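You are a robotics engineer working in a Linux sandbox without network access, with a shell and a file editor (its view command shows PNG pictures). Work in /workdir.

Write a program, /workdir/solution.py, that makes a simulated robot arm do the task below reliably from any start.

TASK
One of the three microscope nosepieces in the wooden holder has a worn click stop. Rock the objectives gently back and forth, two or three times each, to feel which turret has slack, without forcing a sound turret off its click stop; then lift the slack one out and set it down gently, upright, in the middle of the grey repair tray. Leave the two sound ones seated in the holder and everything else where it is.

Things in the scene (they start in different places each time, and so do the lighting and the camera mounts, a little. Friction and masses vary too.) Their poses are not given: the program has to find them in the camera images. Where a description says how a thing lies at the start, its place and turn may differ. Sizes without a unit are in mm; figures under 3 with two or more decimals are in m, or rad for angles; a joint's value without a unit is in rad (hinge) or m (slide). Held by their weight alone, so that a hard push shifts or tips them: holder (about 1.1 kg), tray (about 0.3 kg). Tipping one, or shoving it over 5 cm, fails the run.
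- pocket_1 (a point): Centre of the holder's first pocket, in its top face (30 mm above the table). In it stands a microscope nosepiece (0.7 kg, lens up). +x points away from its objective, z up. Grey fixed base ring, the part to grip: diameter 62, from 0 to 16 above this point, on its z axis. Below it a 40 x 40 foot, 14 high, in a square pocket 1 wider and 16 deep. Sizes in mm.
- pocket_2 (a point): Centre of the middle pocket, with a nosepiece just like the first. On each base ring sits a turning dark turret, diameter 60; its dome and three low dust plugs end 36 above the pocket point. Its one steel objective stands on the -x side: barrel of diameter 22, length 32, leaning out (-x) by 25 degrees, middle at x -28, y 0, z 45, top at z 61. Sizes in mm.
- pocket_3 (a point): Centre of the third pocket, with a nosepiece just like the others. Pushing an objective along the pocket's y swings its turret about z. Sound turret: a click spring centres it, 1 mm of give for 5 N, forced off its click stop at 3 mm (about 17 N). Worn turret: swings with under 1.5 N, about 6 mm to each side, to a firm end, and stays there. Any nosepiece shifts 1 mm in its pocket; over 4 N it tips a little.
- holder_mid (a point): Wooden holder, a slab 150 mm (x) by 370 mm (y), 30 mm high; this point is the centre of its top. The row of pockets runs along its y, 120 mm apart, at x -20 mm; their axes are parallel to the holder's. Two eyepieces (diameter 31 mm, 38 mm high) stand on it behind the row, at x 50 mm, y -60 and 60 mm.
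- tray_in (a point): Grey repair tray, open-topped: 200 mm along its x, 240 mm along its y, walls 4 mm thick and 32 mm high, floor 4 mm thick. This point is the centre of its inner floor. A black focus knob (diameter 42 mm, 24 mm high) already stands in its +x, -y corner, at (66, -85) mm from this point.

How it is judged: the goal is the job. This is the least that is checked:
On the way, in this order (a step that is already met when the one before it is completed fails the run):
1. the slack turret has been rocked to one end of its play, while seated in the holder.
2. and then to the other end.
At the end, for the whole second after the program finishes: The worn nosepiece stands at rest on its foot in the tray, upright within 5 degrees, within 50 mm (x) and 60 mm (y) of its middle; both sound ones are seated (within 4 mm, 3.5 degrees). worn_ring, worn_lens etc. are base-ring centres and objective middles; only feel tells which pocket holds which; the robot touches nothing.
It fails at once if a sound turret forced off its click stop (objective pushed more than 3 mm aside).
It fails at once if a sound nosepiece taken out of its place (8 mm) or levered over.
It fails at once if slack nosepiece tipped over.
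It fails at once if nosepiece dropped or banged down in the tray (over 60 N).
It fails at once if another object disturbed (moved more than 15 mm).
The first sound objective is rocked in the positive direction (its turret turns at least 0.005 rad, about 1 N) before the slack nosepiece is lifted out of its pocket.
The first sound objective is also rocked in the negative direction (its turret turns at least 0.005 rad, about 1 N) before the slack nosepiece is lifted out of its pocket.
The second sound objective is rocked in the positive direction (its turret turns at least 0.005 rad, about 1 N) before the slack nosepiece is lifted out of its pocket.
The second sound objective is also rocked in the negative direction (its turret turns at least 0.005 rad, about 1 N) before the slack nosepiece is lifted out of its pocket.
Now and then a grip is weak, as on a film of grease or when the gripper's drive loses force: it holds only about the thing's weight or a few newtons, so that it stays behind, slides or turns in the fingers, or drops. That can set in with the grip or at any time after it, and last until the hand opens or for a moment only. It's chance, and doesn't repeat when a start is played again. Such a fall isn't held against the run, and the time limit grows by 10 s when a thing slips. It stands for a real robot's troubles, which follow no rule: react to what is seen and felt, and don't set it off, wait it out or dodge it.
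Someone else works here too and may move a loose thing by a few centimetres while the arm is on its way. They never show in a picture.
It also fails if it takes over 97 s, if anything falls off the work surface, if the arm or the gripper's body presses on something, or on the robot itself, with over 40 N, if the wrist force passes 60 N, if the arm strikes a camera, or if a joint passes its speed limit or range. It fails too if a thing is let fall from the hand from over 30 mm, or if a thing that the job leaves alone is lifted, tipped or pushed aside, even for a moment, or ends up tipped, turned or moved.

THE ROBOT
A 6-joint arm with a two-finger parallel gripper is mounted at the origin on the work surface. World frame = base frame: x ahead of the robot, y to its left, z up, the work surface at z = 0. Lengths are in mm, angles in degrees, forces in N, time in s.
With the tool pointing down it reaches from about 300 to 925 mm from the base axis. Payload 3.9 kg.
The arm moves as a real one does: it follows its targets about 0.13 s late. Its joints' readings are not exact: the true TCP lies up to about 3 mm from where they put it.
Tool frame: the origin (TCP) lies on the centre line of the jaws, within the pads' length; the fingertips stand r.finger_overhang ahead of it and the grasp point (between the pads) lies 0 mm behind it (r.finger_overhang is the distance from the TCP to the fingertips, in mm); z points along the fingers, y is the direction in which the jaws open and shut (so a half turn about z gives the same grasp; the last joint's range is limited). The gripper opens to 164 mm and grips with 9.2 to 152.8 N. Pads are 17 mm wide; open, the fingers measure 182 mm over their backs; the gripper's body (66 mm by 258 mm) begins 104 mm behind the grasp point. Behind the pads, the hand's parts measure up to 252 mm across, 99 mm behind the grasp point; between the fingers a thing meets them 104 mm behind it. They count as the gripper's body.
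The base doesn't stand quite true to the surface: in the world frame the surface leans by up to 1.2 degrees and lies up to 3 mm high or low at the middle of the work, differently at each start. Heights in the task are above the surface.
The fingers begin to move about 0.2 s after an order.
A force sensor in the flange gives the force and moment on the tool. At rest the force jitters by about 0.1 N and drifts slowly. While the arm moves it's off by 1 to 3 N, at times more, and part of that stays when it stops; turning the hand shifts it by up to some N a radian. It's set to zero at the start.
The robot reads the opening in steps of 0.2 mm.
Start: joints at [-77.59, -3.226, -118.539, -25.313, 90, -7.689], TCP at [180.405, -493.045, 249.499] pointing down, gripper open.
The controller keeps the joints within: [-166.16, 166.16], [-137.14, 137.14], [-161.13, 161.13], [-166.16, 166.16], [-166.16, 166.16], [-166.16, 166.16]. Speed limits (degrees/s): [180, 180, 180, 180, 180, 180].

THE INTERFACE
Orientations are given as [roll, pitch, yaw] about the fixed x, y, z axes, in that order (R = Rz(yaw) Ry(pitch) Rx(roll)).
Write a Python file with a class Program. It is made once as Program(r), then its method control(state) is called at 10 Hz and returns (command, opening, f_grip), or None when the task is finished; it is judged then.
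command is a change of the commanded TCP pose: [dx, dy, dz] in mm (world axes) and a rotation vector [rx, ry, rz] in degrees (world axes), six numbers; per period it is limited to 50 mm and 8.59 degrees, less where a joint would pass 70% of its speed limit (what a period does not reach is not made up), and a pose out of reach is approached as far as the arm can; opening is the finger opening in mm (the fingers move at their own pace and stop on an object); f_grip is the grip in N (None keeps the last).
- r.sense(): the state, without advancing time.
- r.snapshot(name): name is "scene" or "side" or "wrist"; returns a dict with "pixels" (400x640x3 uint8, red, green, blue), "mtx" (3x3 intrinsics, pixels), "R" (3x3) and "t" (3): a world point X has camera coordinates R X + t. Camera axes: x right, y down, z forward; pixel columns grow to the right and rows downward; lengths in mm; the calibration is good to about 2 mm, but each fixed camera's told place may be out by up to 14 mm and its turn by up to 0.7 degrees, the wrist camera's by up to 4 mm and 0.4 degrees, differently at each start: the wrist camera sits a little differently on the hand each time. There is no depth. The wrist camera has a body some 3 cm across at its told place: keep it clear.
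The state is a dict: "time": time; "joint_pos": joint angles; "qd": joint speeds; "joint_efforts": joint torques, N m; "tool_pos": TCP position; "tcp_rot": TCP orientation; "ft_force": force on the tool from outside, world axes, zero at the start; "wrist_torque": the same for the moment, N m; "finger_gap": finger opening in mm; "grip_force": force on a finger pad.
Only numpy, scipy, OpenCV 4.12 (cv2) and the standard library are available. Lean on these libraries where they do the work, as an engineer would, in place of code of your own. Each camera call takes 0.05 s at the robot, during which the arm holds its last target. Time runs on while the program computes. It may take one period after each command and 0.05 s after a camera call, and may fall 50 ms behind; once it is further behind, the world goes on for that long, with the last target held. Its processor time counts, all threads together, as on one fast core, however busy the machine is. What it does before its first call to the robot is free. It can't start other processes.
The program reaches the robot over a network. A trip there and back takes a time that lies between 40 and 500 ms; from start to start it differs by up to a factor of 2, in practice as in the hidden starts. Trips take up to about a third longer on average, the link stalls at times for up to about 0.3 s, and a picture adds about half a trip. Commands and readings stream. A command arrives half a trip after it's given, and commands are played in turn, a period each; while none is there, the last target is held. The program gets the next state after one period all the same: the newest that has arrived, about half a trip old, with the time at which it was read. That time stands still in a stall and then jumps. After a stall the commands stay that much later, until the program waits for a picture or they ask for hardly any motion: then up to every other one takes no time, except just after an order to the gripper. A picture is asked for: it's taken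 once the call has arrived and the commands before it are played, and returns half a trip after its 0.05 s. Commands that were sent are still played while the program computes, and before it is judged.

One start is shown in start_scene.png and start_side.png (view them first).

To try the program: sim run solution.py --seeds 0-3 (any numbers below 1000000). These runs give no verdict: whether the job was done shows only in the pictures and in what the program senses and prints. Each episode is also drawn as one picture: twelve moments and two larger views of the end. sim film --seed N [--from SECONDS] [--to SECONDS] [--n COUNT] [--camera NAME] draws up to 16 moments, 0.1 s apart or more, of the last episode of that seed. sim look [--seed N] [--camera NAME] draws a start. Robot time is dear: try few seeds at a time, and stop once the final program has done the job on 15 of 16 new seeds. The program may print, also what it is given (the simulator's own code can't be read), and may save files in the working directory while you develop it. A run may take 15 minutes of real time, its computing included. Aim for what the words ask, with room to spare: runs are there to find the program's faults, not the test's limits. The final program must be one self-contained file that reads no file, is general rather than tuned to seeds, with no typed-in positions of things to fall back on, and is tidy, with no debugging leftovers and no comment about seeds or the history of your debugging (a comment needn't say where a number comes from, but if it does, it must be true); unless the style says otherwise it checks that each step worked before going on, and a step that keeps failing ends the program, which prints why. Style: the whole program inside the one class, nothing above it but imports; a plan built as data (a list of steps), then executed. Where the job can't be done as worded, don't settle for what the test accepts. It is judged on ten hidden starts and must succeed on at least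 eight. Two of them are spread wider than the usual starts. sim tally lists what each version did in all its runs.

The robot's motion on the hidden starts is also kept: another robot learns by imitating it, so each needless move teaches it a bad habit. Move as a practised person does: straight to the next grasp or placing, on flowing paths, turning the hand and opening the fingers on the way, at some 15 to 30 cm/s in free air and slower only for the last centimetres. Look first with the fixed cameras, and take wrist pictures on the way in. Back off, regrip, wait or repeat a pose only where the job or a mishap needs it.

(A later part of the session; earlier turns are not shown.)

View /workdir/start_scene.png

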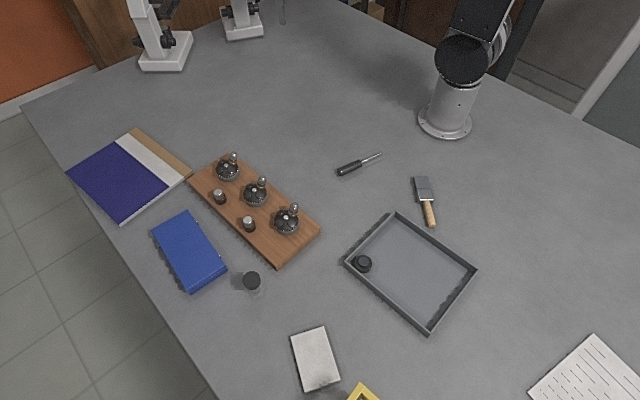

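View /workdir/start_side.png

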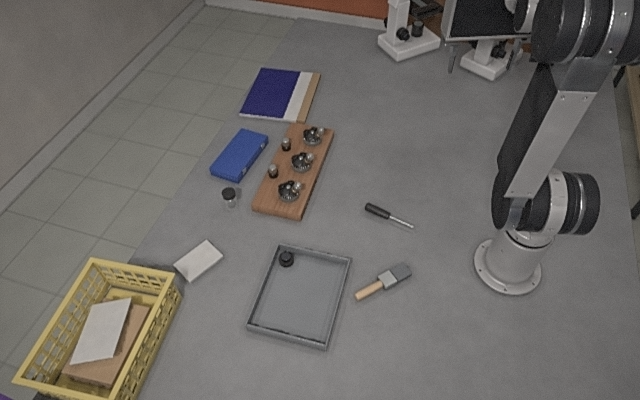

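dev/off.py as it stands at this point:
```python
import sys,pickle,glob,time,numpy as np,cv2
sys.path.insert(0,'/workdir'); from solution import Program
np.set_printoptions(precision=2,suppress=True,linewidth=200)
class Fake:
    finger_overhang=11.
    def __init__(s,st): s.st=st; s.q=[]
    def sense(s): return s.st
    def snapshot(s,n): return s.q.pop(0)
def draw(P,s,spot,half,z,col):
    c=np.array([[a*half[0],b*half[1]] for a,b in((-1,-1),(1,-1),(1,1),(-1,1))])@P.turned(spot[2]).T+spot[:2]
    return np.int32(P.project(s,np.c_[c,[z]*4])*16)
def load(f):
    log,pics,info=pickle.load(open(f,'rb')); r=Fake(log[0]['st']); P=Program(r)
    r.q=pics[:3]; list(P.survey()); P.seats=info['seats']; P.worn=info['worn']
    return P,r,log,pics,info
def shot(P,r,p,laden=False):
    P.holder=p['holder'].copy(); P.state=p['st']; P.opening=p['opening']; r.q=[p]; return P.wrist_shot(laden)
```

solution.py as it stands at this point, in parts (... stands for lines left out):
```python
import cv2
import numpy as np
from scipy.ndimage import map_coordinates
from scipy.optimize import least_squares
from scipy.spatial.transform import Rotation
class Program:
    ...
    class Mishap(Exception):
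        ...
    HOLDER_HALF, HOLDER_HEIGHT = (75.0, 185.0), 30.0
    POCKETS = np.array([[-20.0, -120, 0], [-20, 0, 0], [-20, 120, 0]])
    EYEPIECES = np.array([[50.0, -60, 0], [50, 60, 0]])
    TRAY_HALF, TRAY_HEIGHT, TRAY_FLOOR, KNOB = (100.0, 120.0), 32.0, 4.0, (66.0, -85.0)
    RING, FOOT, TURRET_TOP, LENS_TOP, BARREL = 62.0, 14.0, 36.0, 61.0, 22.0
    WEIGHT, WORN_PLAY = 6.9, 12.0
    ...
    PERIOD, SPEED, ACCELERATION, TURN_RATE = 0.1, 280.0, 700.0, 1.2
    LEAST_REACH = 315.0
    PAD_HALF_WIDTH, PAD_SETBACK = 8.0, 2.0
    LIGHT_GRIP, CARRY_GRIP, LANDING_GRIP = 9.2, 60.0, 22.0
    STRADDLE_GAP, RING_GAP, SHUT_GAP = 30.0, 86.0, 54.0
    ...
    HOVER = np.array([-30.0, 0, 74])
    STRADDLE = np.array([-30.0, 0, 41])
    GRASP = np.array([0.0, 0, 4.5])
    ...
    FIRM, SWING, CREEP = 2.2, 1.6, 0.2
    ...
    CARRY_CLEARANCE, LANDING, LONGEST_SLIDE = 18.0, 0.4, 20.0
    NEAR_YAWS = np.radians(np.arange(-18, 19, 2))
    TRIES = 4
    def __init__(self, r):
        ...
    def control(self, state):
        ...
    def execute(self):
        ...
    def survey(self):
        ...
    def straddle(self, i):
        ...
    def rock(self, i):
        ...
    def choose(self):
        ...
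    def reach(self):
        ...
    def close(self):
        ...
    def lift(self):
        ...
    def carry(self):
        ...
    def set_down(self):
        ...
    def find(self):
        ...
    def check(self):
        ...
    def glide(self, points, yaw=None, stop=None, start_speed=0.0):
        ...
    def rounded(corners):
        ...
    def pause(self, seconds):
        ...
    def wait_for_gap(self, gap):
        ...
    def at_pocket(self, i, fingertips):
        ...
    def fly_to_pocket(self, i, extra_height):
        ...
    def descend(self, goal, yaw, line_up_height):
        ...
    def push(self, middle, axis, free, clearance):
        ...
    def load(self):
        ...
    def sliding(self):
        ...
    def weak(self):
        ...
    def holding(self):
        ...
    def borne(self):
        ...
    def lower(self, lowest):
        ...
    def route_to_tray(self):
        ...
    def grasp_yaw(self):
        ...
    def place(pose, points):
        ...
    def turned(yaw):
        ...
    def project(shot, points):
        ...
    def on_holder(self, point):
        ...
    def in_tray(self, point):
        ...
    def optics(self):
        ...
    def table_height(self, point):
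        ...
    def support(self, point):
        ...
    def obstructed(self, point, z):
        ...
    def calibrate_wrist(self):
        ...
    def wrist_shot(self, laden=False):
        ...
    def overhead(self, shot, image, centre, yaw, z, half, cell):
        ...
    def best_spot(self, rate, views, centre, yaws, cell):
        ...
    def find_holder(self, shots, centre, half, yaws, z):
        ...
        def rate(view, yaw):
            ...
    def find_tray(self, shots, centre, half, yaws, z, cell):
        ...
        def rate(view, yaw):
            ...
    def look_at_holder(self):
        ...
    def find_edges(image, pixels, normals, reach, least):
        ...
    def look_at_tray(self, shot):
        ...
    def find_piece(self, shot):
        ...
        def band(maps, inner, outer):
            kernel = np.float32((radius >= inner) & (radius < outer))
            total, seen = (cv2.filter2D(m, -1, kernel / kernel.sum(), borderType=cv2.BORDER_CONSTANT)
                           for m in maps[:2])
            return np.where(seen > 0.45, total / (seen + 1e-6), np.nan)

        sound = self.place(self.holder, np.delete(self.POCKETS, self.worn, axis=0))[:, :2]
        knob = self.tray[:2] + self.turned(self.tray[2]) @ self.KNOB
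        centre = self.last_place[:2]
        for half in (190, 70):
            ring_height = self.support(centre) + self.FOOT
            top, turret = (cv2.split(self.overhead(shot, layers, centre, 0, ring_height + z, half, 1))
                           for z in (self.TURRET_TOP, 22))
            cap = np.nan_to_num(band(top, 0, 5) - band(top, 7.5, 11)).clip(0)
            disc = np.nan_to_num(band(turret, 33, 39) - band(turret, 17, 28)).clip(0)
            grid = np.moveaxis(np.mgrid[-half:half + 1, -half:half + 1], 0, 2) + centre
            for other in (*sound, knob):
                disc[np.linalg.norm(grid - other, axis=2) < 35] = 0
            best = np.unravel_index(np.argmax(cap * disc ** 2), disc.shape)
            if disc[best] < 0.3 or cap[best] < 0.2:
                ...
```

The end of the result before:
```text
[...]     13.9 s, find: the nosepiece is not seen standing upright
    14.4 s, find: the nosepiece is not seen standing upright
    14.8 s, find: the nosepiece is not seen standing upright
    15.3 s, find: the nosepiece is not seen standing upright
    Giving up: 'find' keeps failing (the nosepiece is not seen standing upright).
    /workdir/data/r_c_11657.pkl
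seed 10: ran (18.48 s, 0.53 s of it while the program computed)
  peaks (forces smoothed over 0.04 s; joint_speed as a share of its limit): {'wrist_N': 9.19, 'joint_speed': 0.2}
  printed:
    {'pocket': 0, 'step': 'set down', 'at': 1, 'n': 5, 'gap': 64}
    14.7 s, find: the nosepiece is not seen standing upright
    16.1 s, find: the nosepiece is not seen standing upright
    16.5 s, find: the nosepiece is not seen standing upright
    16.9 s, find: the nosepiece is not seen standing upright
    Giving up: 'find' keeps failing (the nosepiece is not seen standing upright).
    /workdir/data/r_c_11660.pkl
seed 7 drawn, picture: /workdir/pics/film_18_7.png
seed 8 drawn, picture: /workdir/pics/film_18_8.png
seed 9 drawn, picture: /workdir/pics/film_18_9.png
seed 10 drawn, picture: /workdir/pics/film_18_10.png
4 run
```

```bash
cd /workdir; python3 - <<'E'
import cv2,numpy as np
cv2.imwrite('pics/t3.png',np.vstack([cv2.imread('pics/film_18_%d.png'%s)[675:] for s in (8,9,10)]))
E
python3 dev/plot.py data/r_c_11660.pkl "set down" | tail -40;  python3 dev/plot.py data/r_c_11659.pkl carry | tail -28
```

View /workdir/pics/t3.png

View /workdir/pics/t2.png

```text
{'holder': array([649.81, 128.  ,  33.84,   0.01,   0.01,  -0.21]), 'tray': array([ 565.25, -270.68,    0.17]), 'seats': {0: np.float64(32.66771005161019), 1: np.float64(32.969332192049514), 2: np.float64(33.75158907819473)}, 'play': {0: 13, 1: 2, 2: 2}, 'worn': 0, 'mount_error': array([-3.9 ,  2.81,  2.43]), 'foot_drop': np.float64(29.5), 'empty_force': np.float64(0.13480074681522897)}
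set down 13.57 [ 547.51 -249.04   80.27] [ 553.61 -216.41   82.  ] [ 0.23 -3.82 -7.67] [-0.16  0.05  0.08] 61.0 60.0
set down 13.92 [ 548.77 -257.99   78.46] [ 547.22 -245.54   81.49] [ 0.63 -1.88 -7.21] [0.04 0.04 0.06] 61.0 60.0
set down 14.01 [ 550.77 -272.27   75.39] [ 547.34 -246.98   81.22] [ 0.09 -1.08 -7.21] [0.17 0.04 0.07] 61.0 60.0
{'holder': array([521.92, 101.59,  30.45,   0.  ,   0.01,   0.16]), 'tray': array([ 495.95, -256.86,   -0.07]), 'seats': {0: np.float64(30.913865454859376), 1: np.float64(30.575207824999204), 2: np.float64(29.78670352897738)}, 'play': {0: 2, 1: 13, 2: 2}, 'worn': 1, 'mount_error': array([-2.17,  2.44, -1.2 ]), 'foot_drop': np.float64(29.5), 'empty_force': np.float64(-0.5901569906406273)}
carry 11.27 [502.19  98.35  69.  ] [501.12  98.01  52.66] [ 9.71  2.02 -7.48] [ 0.1  -0.46 -0.08] 61.0 60.0
carry 11.37 [501.06  97.87  74.3 ] [501.16  98.    54.07] [ 9.47  1.16 -9.03] [ 0.1  -0.36 -0.08] 61.0 60.0
carry 11.47 [493.07  94.42  77.68] [501.33  98.    57.23] [ 7.97  1.17 -8.15] [ 0.03 -0.02 -0.08] 61.0 60.0
carry 11.57 [478.53  88.14  79.59] [501.61  98.    61.67] [ 8.56  0.82 -7.95] [ 0.03 -0.04 -0.08] 61.0 60.0
carry 11.66 [457.95  79.25  80.28] [501.83  98.05  67.28] [ 8.63  0.83 -7.84] [ 0.02 -0.08 -0.07] 61.0 60.0
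carry 11.77 [438.79  69.59  80.44] [500.8   97.63  73.78] [ 9.55  1.9  -6.9 ] [ 0.14 -0.27 -0.08] 61.0 60.0
carry 11.87 [425.79  56.66  80.58] [494.6   94.74  78.18] [10.5   1.89 -6.62] [ 0.15 -0.34 -0.09] 61.0 60.0
carry 11.97 [417.95  39.34  80.72] [480.61  88.87  79.82] [10.42  2.19 -7.25] [ 0.13 -0.22 -0.09] 61.0 60.0
carry 12.07 [415.51  16.42  80.86] [462.43  80.7   80.81] [ 9.04  1.04 -7.72] [ 0.08 -0.05 -0.08] 61.0 60.0
carry 12.17 [417.72  -4.45  80.97] [444.1   70.9   81.07] [ 6.56  2.35 -6.8 ] [ 0.14  0.18 -0.09] 61.0 60.0
carry 12.27 [421.43 -26.91  81.08] [430.01  58.38  81.14] [ 6.78  2.3  -7.14] [ 0.2   0.2  -0.09] 61.0 60.0
carry 12.37 [426.62 -53.38  81.2 ] [421.14  41.84  81.27] [ 6.47  2.78 -6.85] [ 0.24  0.21 -0.09] 61.0 60.0
carry 12.47 [432.98 -79.7   81.31] [417.51  21.43  81.39] [ 7.73  1.58 -6.5 ] [ 0.04  0.18 -0.1 ] 61.0 60.0
carry 12.57 [ 440.51 -105.71   81.42] [417.8    0.31  81.52] [ 7.25  1.81 -8.23] [ 0.1   0.17 -0.09] 61.0 60.0
carry 12.67 [ 449.17 -131.37   81.52] [421.74 -22.37  82.54] [7.79 1.88 0.24] [ 0.08 -0.   -0.09] 63.6 0.0
carry 12.77 [ 458.61 -156.75   81.61] [426.83 -47.51  82.99] [7.67 2.48 0.26] [ 0.05  0.03 -0.1 ] 64.0 0.0
carry 12.86 [ 468.07 -182.12   81.7 ] [432.5  -70.96  83.22] [7.21 2.18 4.26] [ 0.57  0.39 -0.03] 64.0 1.6
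carry 12.97 [ 477.51 -207.41   81.79] [440.22 -99.41  83.36] [ 8.23  0.75 -0.37] [ 0.01  0.04 -0.09] 64.0 0.0
carry 13.07 [ 485.53 -228.92   81.87] [ 448.47 -125.18   83.47] [ 8.36  1.13 -0.38] [ 0.02  0.01 -0.09] 64.0 0.0
carry 13.17 [ 485.53 -228.92   81.87] [ 457.57 -150.72   83.6 ] [ 8.56  1.69 -0.66] [ 0.03  0.01 -0.08] 56.4 0.0
carry 13.27 [ 485.53 -228.92   81.87] [ 466.94 -176.12   83.73] [ 8.41  1.71 -0.27] [ 0.02 -0.01 -0.08] 54.2 0.0
carry 13.36 [ 485.53 -228.92   81.87] [ 475.42 -199.     83.9 ] [ 8.13  1.08 -0.59] [-0.05 -0.04 -0.08] 54.0 0.0
```

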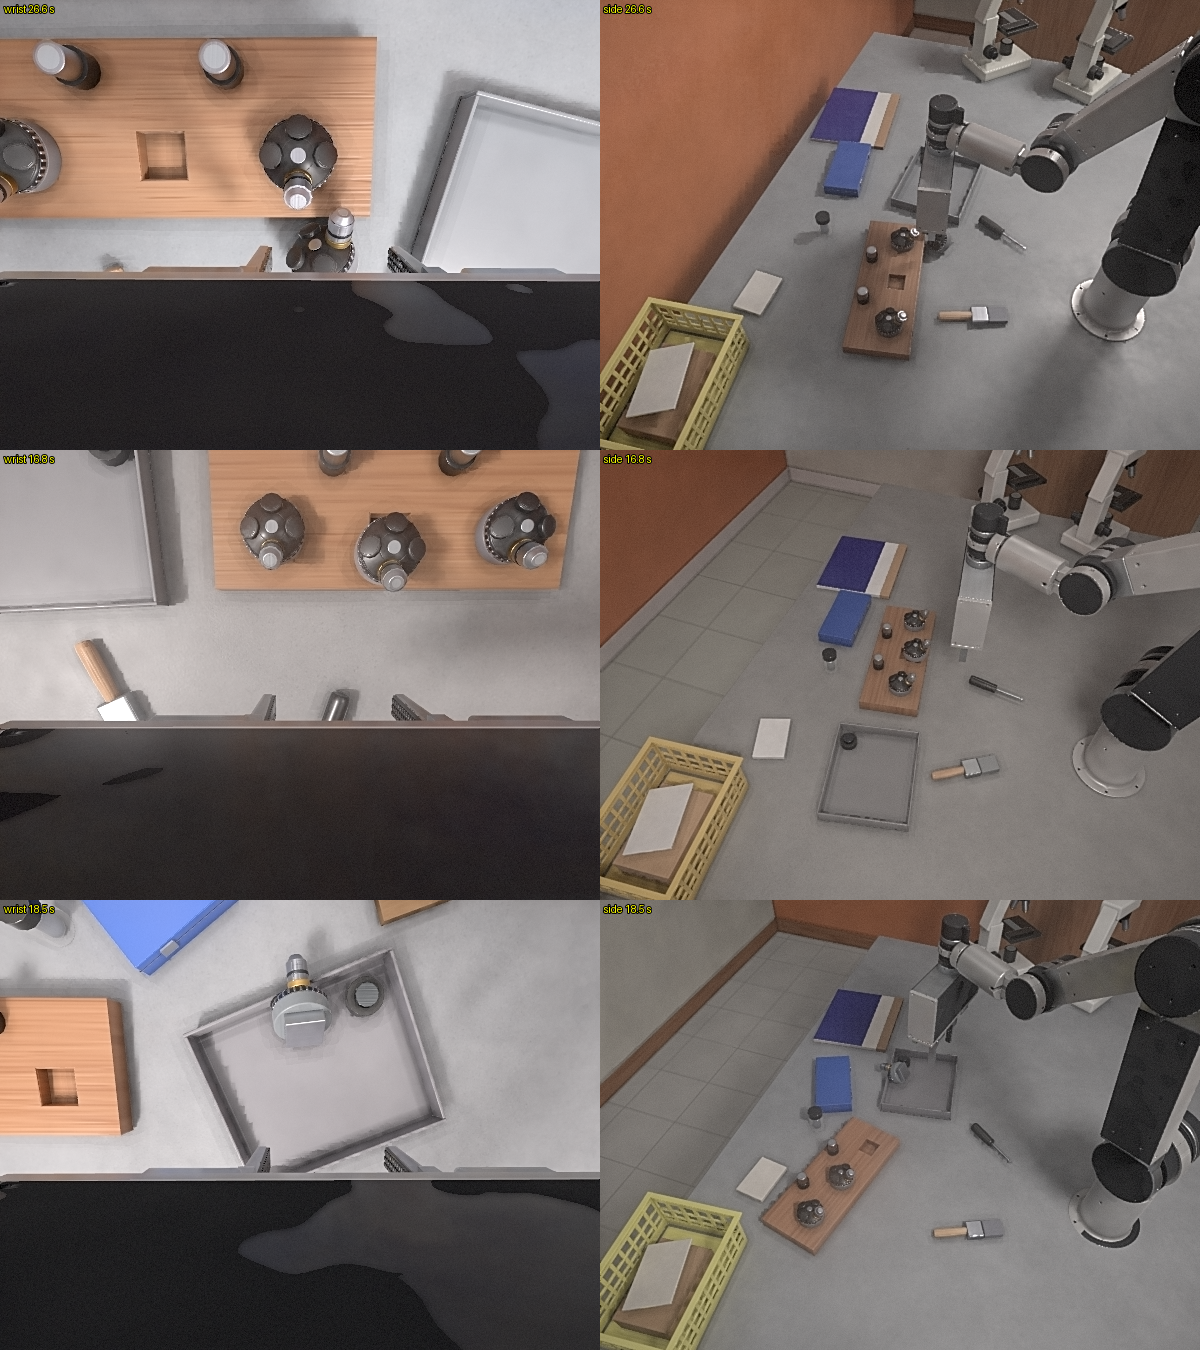

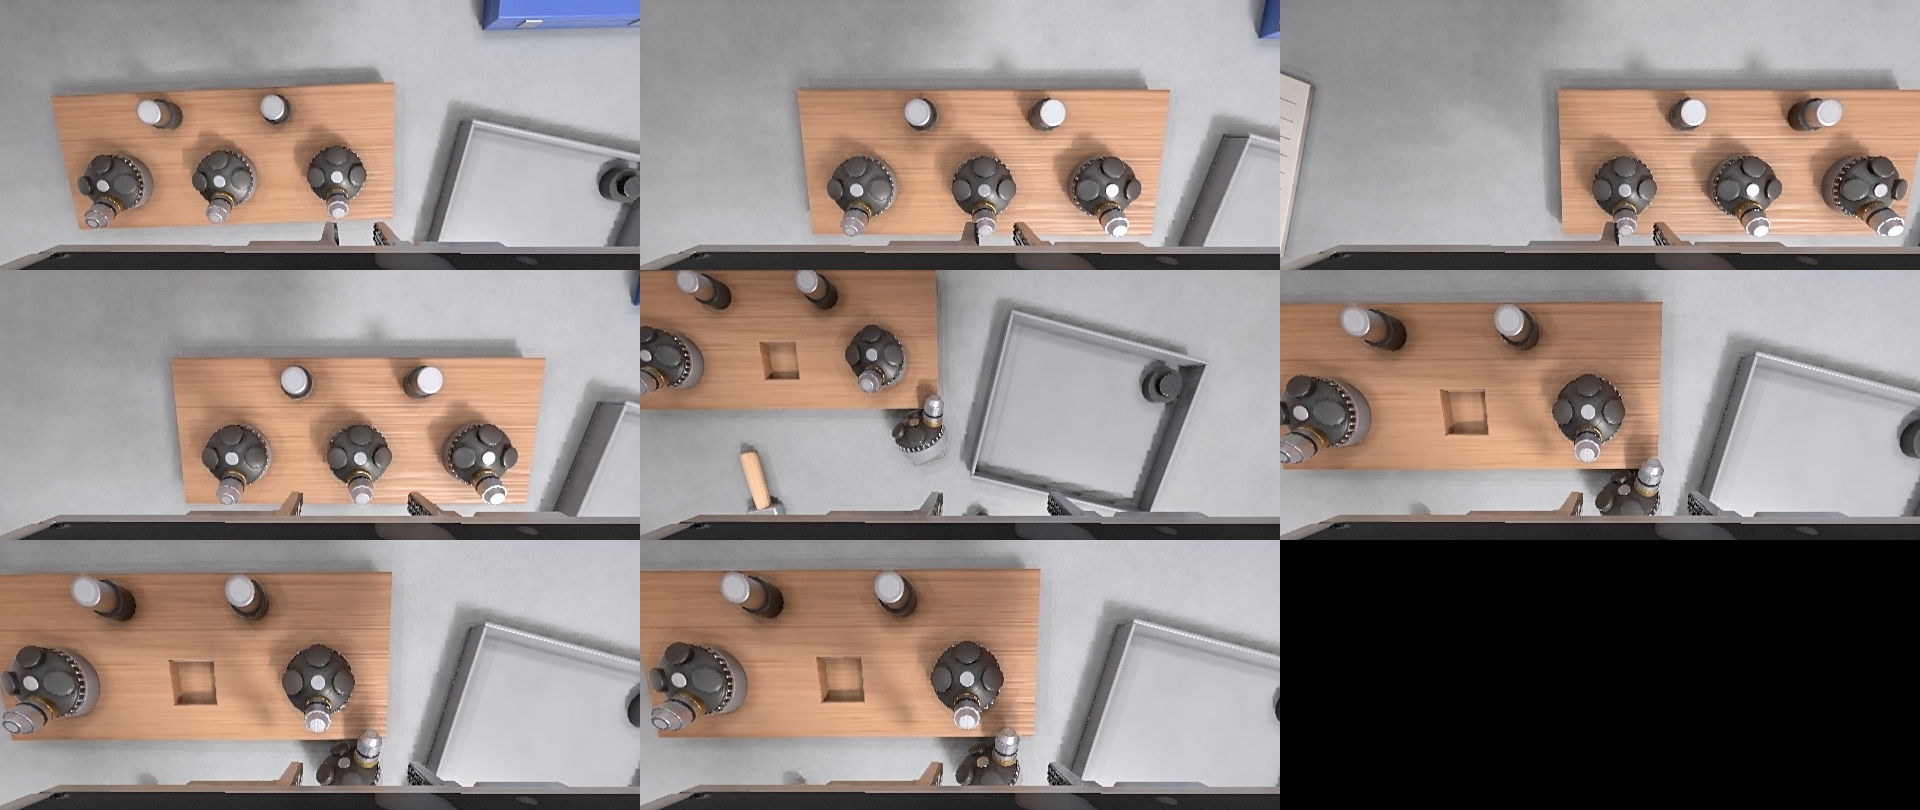

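```bash
cd /workdir; sim film --seed 10 --from 13.9 --to 15.0 --n 12 --camera side; sim film --seed 8 --from 12.4 --to 13.5 --n 12 --camera side
```

```text
picture: /workdir/pics/part_0_10.png
picture: /workdir/pics/part_1_8.png
```

View /workdir/pics/part_0_10.png

View /workdir/pics/part_1_8.png

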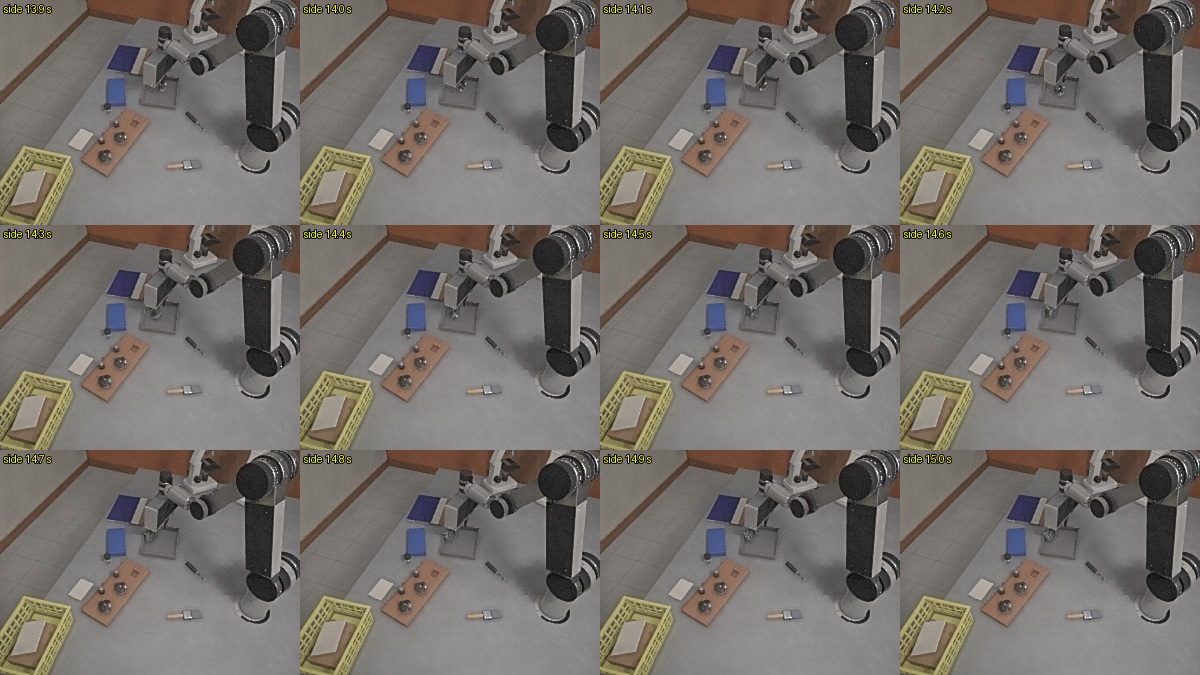

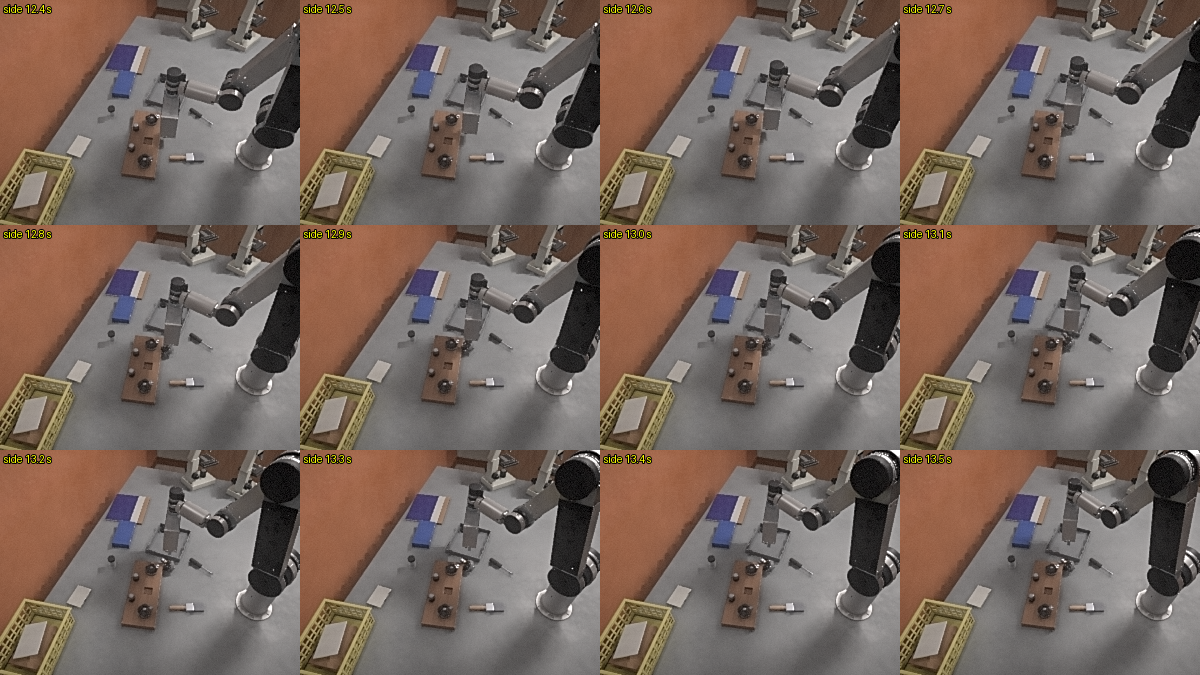

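```bash
cd /workdir; cat > dev/t7.py <<'E'
from off import *
import inspect,textwrap,solution
src=textwrap.dedent(inspect.getsource(Program.find_piece)).replace("        if disc[best]","        print('   ',half,grid[best],'disc %.2f cap %.2f'%(disc[best],cap[best]))\n        if disc[best]")
exec(src,solution.__dict__); Program.find_piece=solution.find_piece
for f in sys.argv[1:]:
    P,r,log,pics,info=load(f); print(f)
    for p in pics[3:]:
        if p['step'] in('withdraw','find'):
            s=shot(P,r,p); P.tray=p['tray']; P.last_place=p['st']['tool_pos']+P.turned(P.holder[5]).dot([50,0]).tolist().__add__([0]) ; print('  ',P.last_place,P.find_piece(s))
E
python3 dev/t7.py data/r_[abc]_*
```

```text
data/r_a_5444.pkl
    190 [ 575.27 -383.64] disc 0.41 cap 0.28
    70 [ 575.27 -383.64] disc 0.42 cap 0.28
   [ 631.27 -314.64  100.32] [ 575.27 -383.64   16.2    -0.25]
data/r_a_5445.pkl
    190 [607.63 248.6 ] disc 0.57 cap 0.92
    70 [607.63 248.6 ] disc 0.56 cap 0.92
   [657.63 251.6  102.21] [607.63 248.6   18.88   0.04]
data/r_b_7571.pkl
    190 [ 497.41 -290.37] disc 0.47 cap 0.85
    70 [ 497.41 -290.37] disc 0.47 cap 0.85
   [ 544.41 -300.37  100.09] [ 497.41 -290.37   16.45   -0.25]
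data/r_b_7573.pkl
    190 [ 478.12 -292.42] disc 0.51 cap 0.84
    70 [ 478.12 -292.42] disc 0.51 cap 0.85
   [ 525.12 -304.42  108.59] [ 478.12 -292.42   25.26   -0.25]
data/r_b_7577.pkl
    190 [604.36 226.83] disc 0.54 cap 0.60
    70 [604.36 226.83] disc 0.54 cap 0.60
   [652.36 221.83 105.56] [604.36 226.83  21.7   -0.14]
data/r_b_7580.pkl
    190 [ 501.42 -190.64] disc 0.70 cap 0.95
    70 [ 501.42 -190.64] disc 0.70 cap 0.96
   [ 548.42 -193.64  104.36] [ 501.42 -190.64   21.02   -0.08]
data/r_c_11656.pkl
    190 [475.1 178.3] disc 0.53 cap 0.91
    70 [475.1 178.3] disc 0.53 cap 0.91
   [526.1  170.3  107.07] [475.1  178.3   23.64  -0.33]
data/r_c_11657.pkl
    190 [ 546.65 -153.1 ] disc 0.27 cap 0.64
   [456.65 -95.1  171.89] None
    190 [ 547.63 -151.77] disc 0.27 cap 0.62
   [454.63 -96.77 171.61] None
    190 [ 547.58 -151.9 ] disc 0.27 cap 0.63
   [454.58 -96.9  171.85] None
    190 [ 547.83 -152.07] disc 0.27 cap 0.60
   [454.83 -97.07 172.13] None
data/r_c_11659.pkl
    190 [459.06 -71.61] disc 0.43 cap 0.40
    70 [459.06 -70.61] disc 0.41 cap 0.43
   [ 460.06 -153.61  173.45] [459.06 -70.61  15.62   0.16]
    190 [451.47 -67.71] disc 0.69 cap 0.31
    70 [457.47 -62.71] disc 0.43 cap 0.80
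   [507.47 -62.71  98.44] [457.47 -62.71  15.58   0.16]
    190 [449.43 -60.46] disc 0.68 cap 0.34
    70 [453.43 -55.46] disc 0.43 cap 0.81
   [506.43 -54.46  98.04] [453.43 -55.46  15.56   0.16]
    190 [446.47 -52.59] disc 0.64 cap 0.33
    70 [450.47 -46.59] disc 0.43 cap 0.84
   [502.47 -47.59  98.36] [450.47 -46.59  15.53   0.16]
data/r_c_11660.pkl
    190 [ 561.11 -157.52] disc 0.21 cap 0.39
   [ 600.11 -283.52  103.15] None
    190 [ 459.71 -285.35] disc 0.18 cap 0.41
   [ 553.71 -273.35  171.91] None
    190 [ 456.   -267.75] disc 0.19 cap 0.36
   [ 551.   -272.75  172.08] None
    190 [ 455.72 -267.54] disc 0.19 cap 0.37
   [ 550.72 -272.54  172.09] None
```

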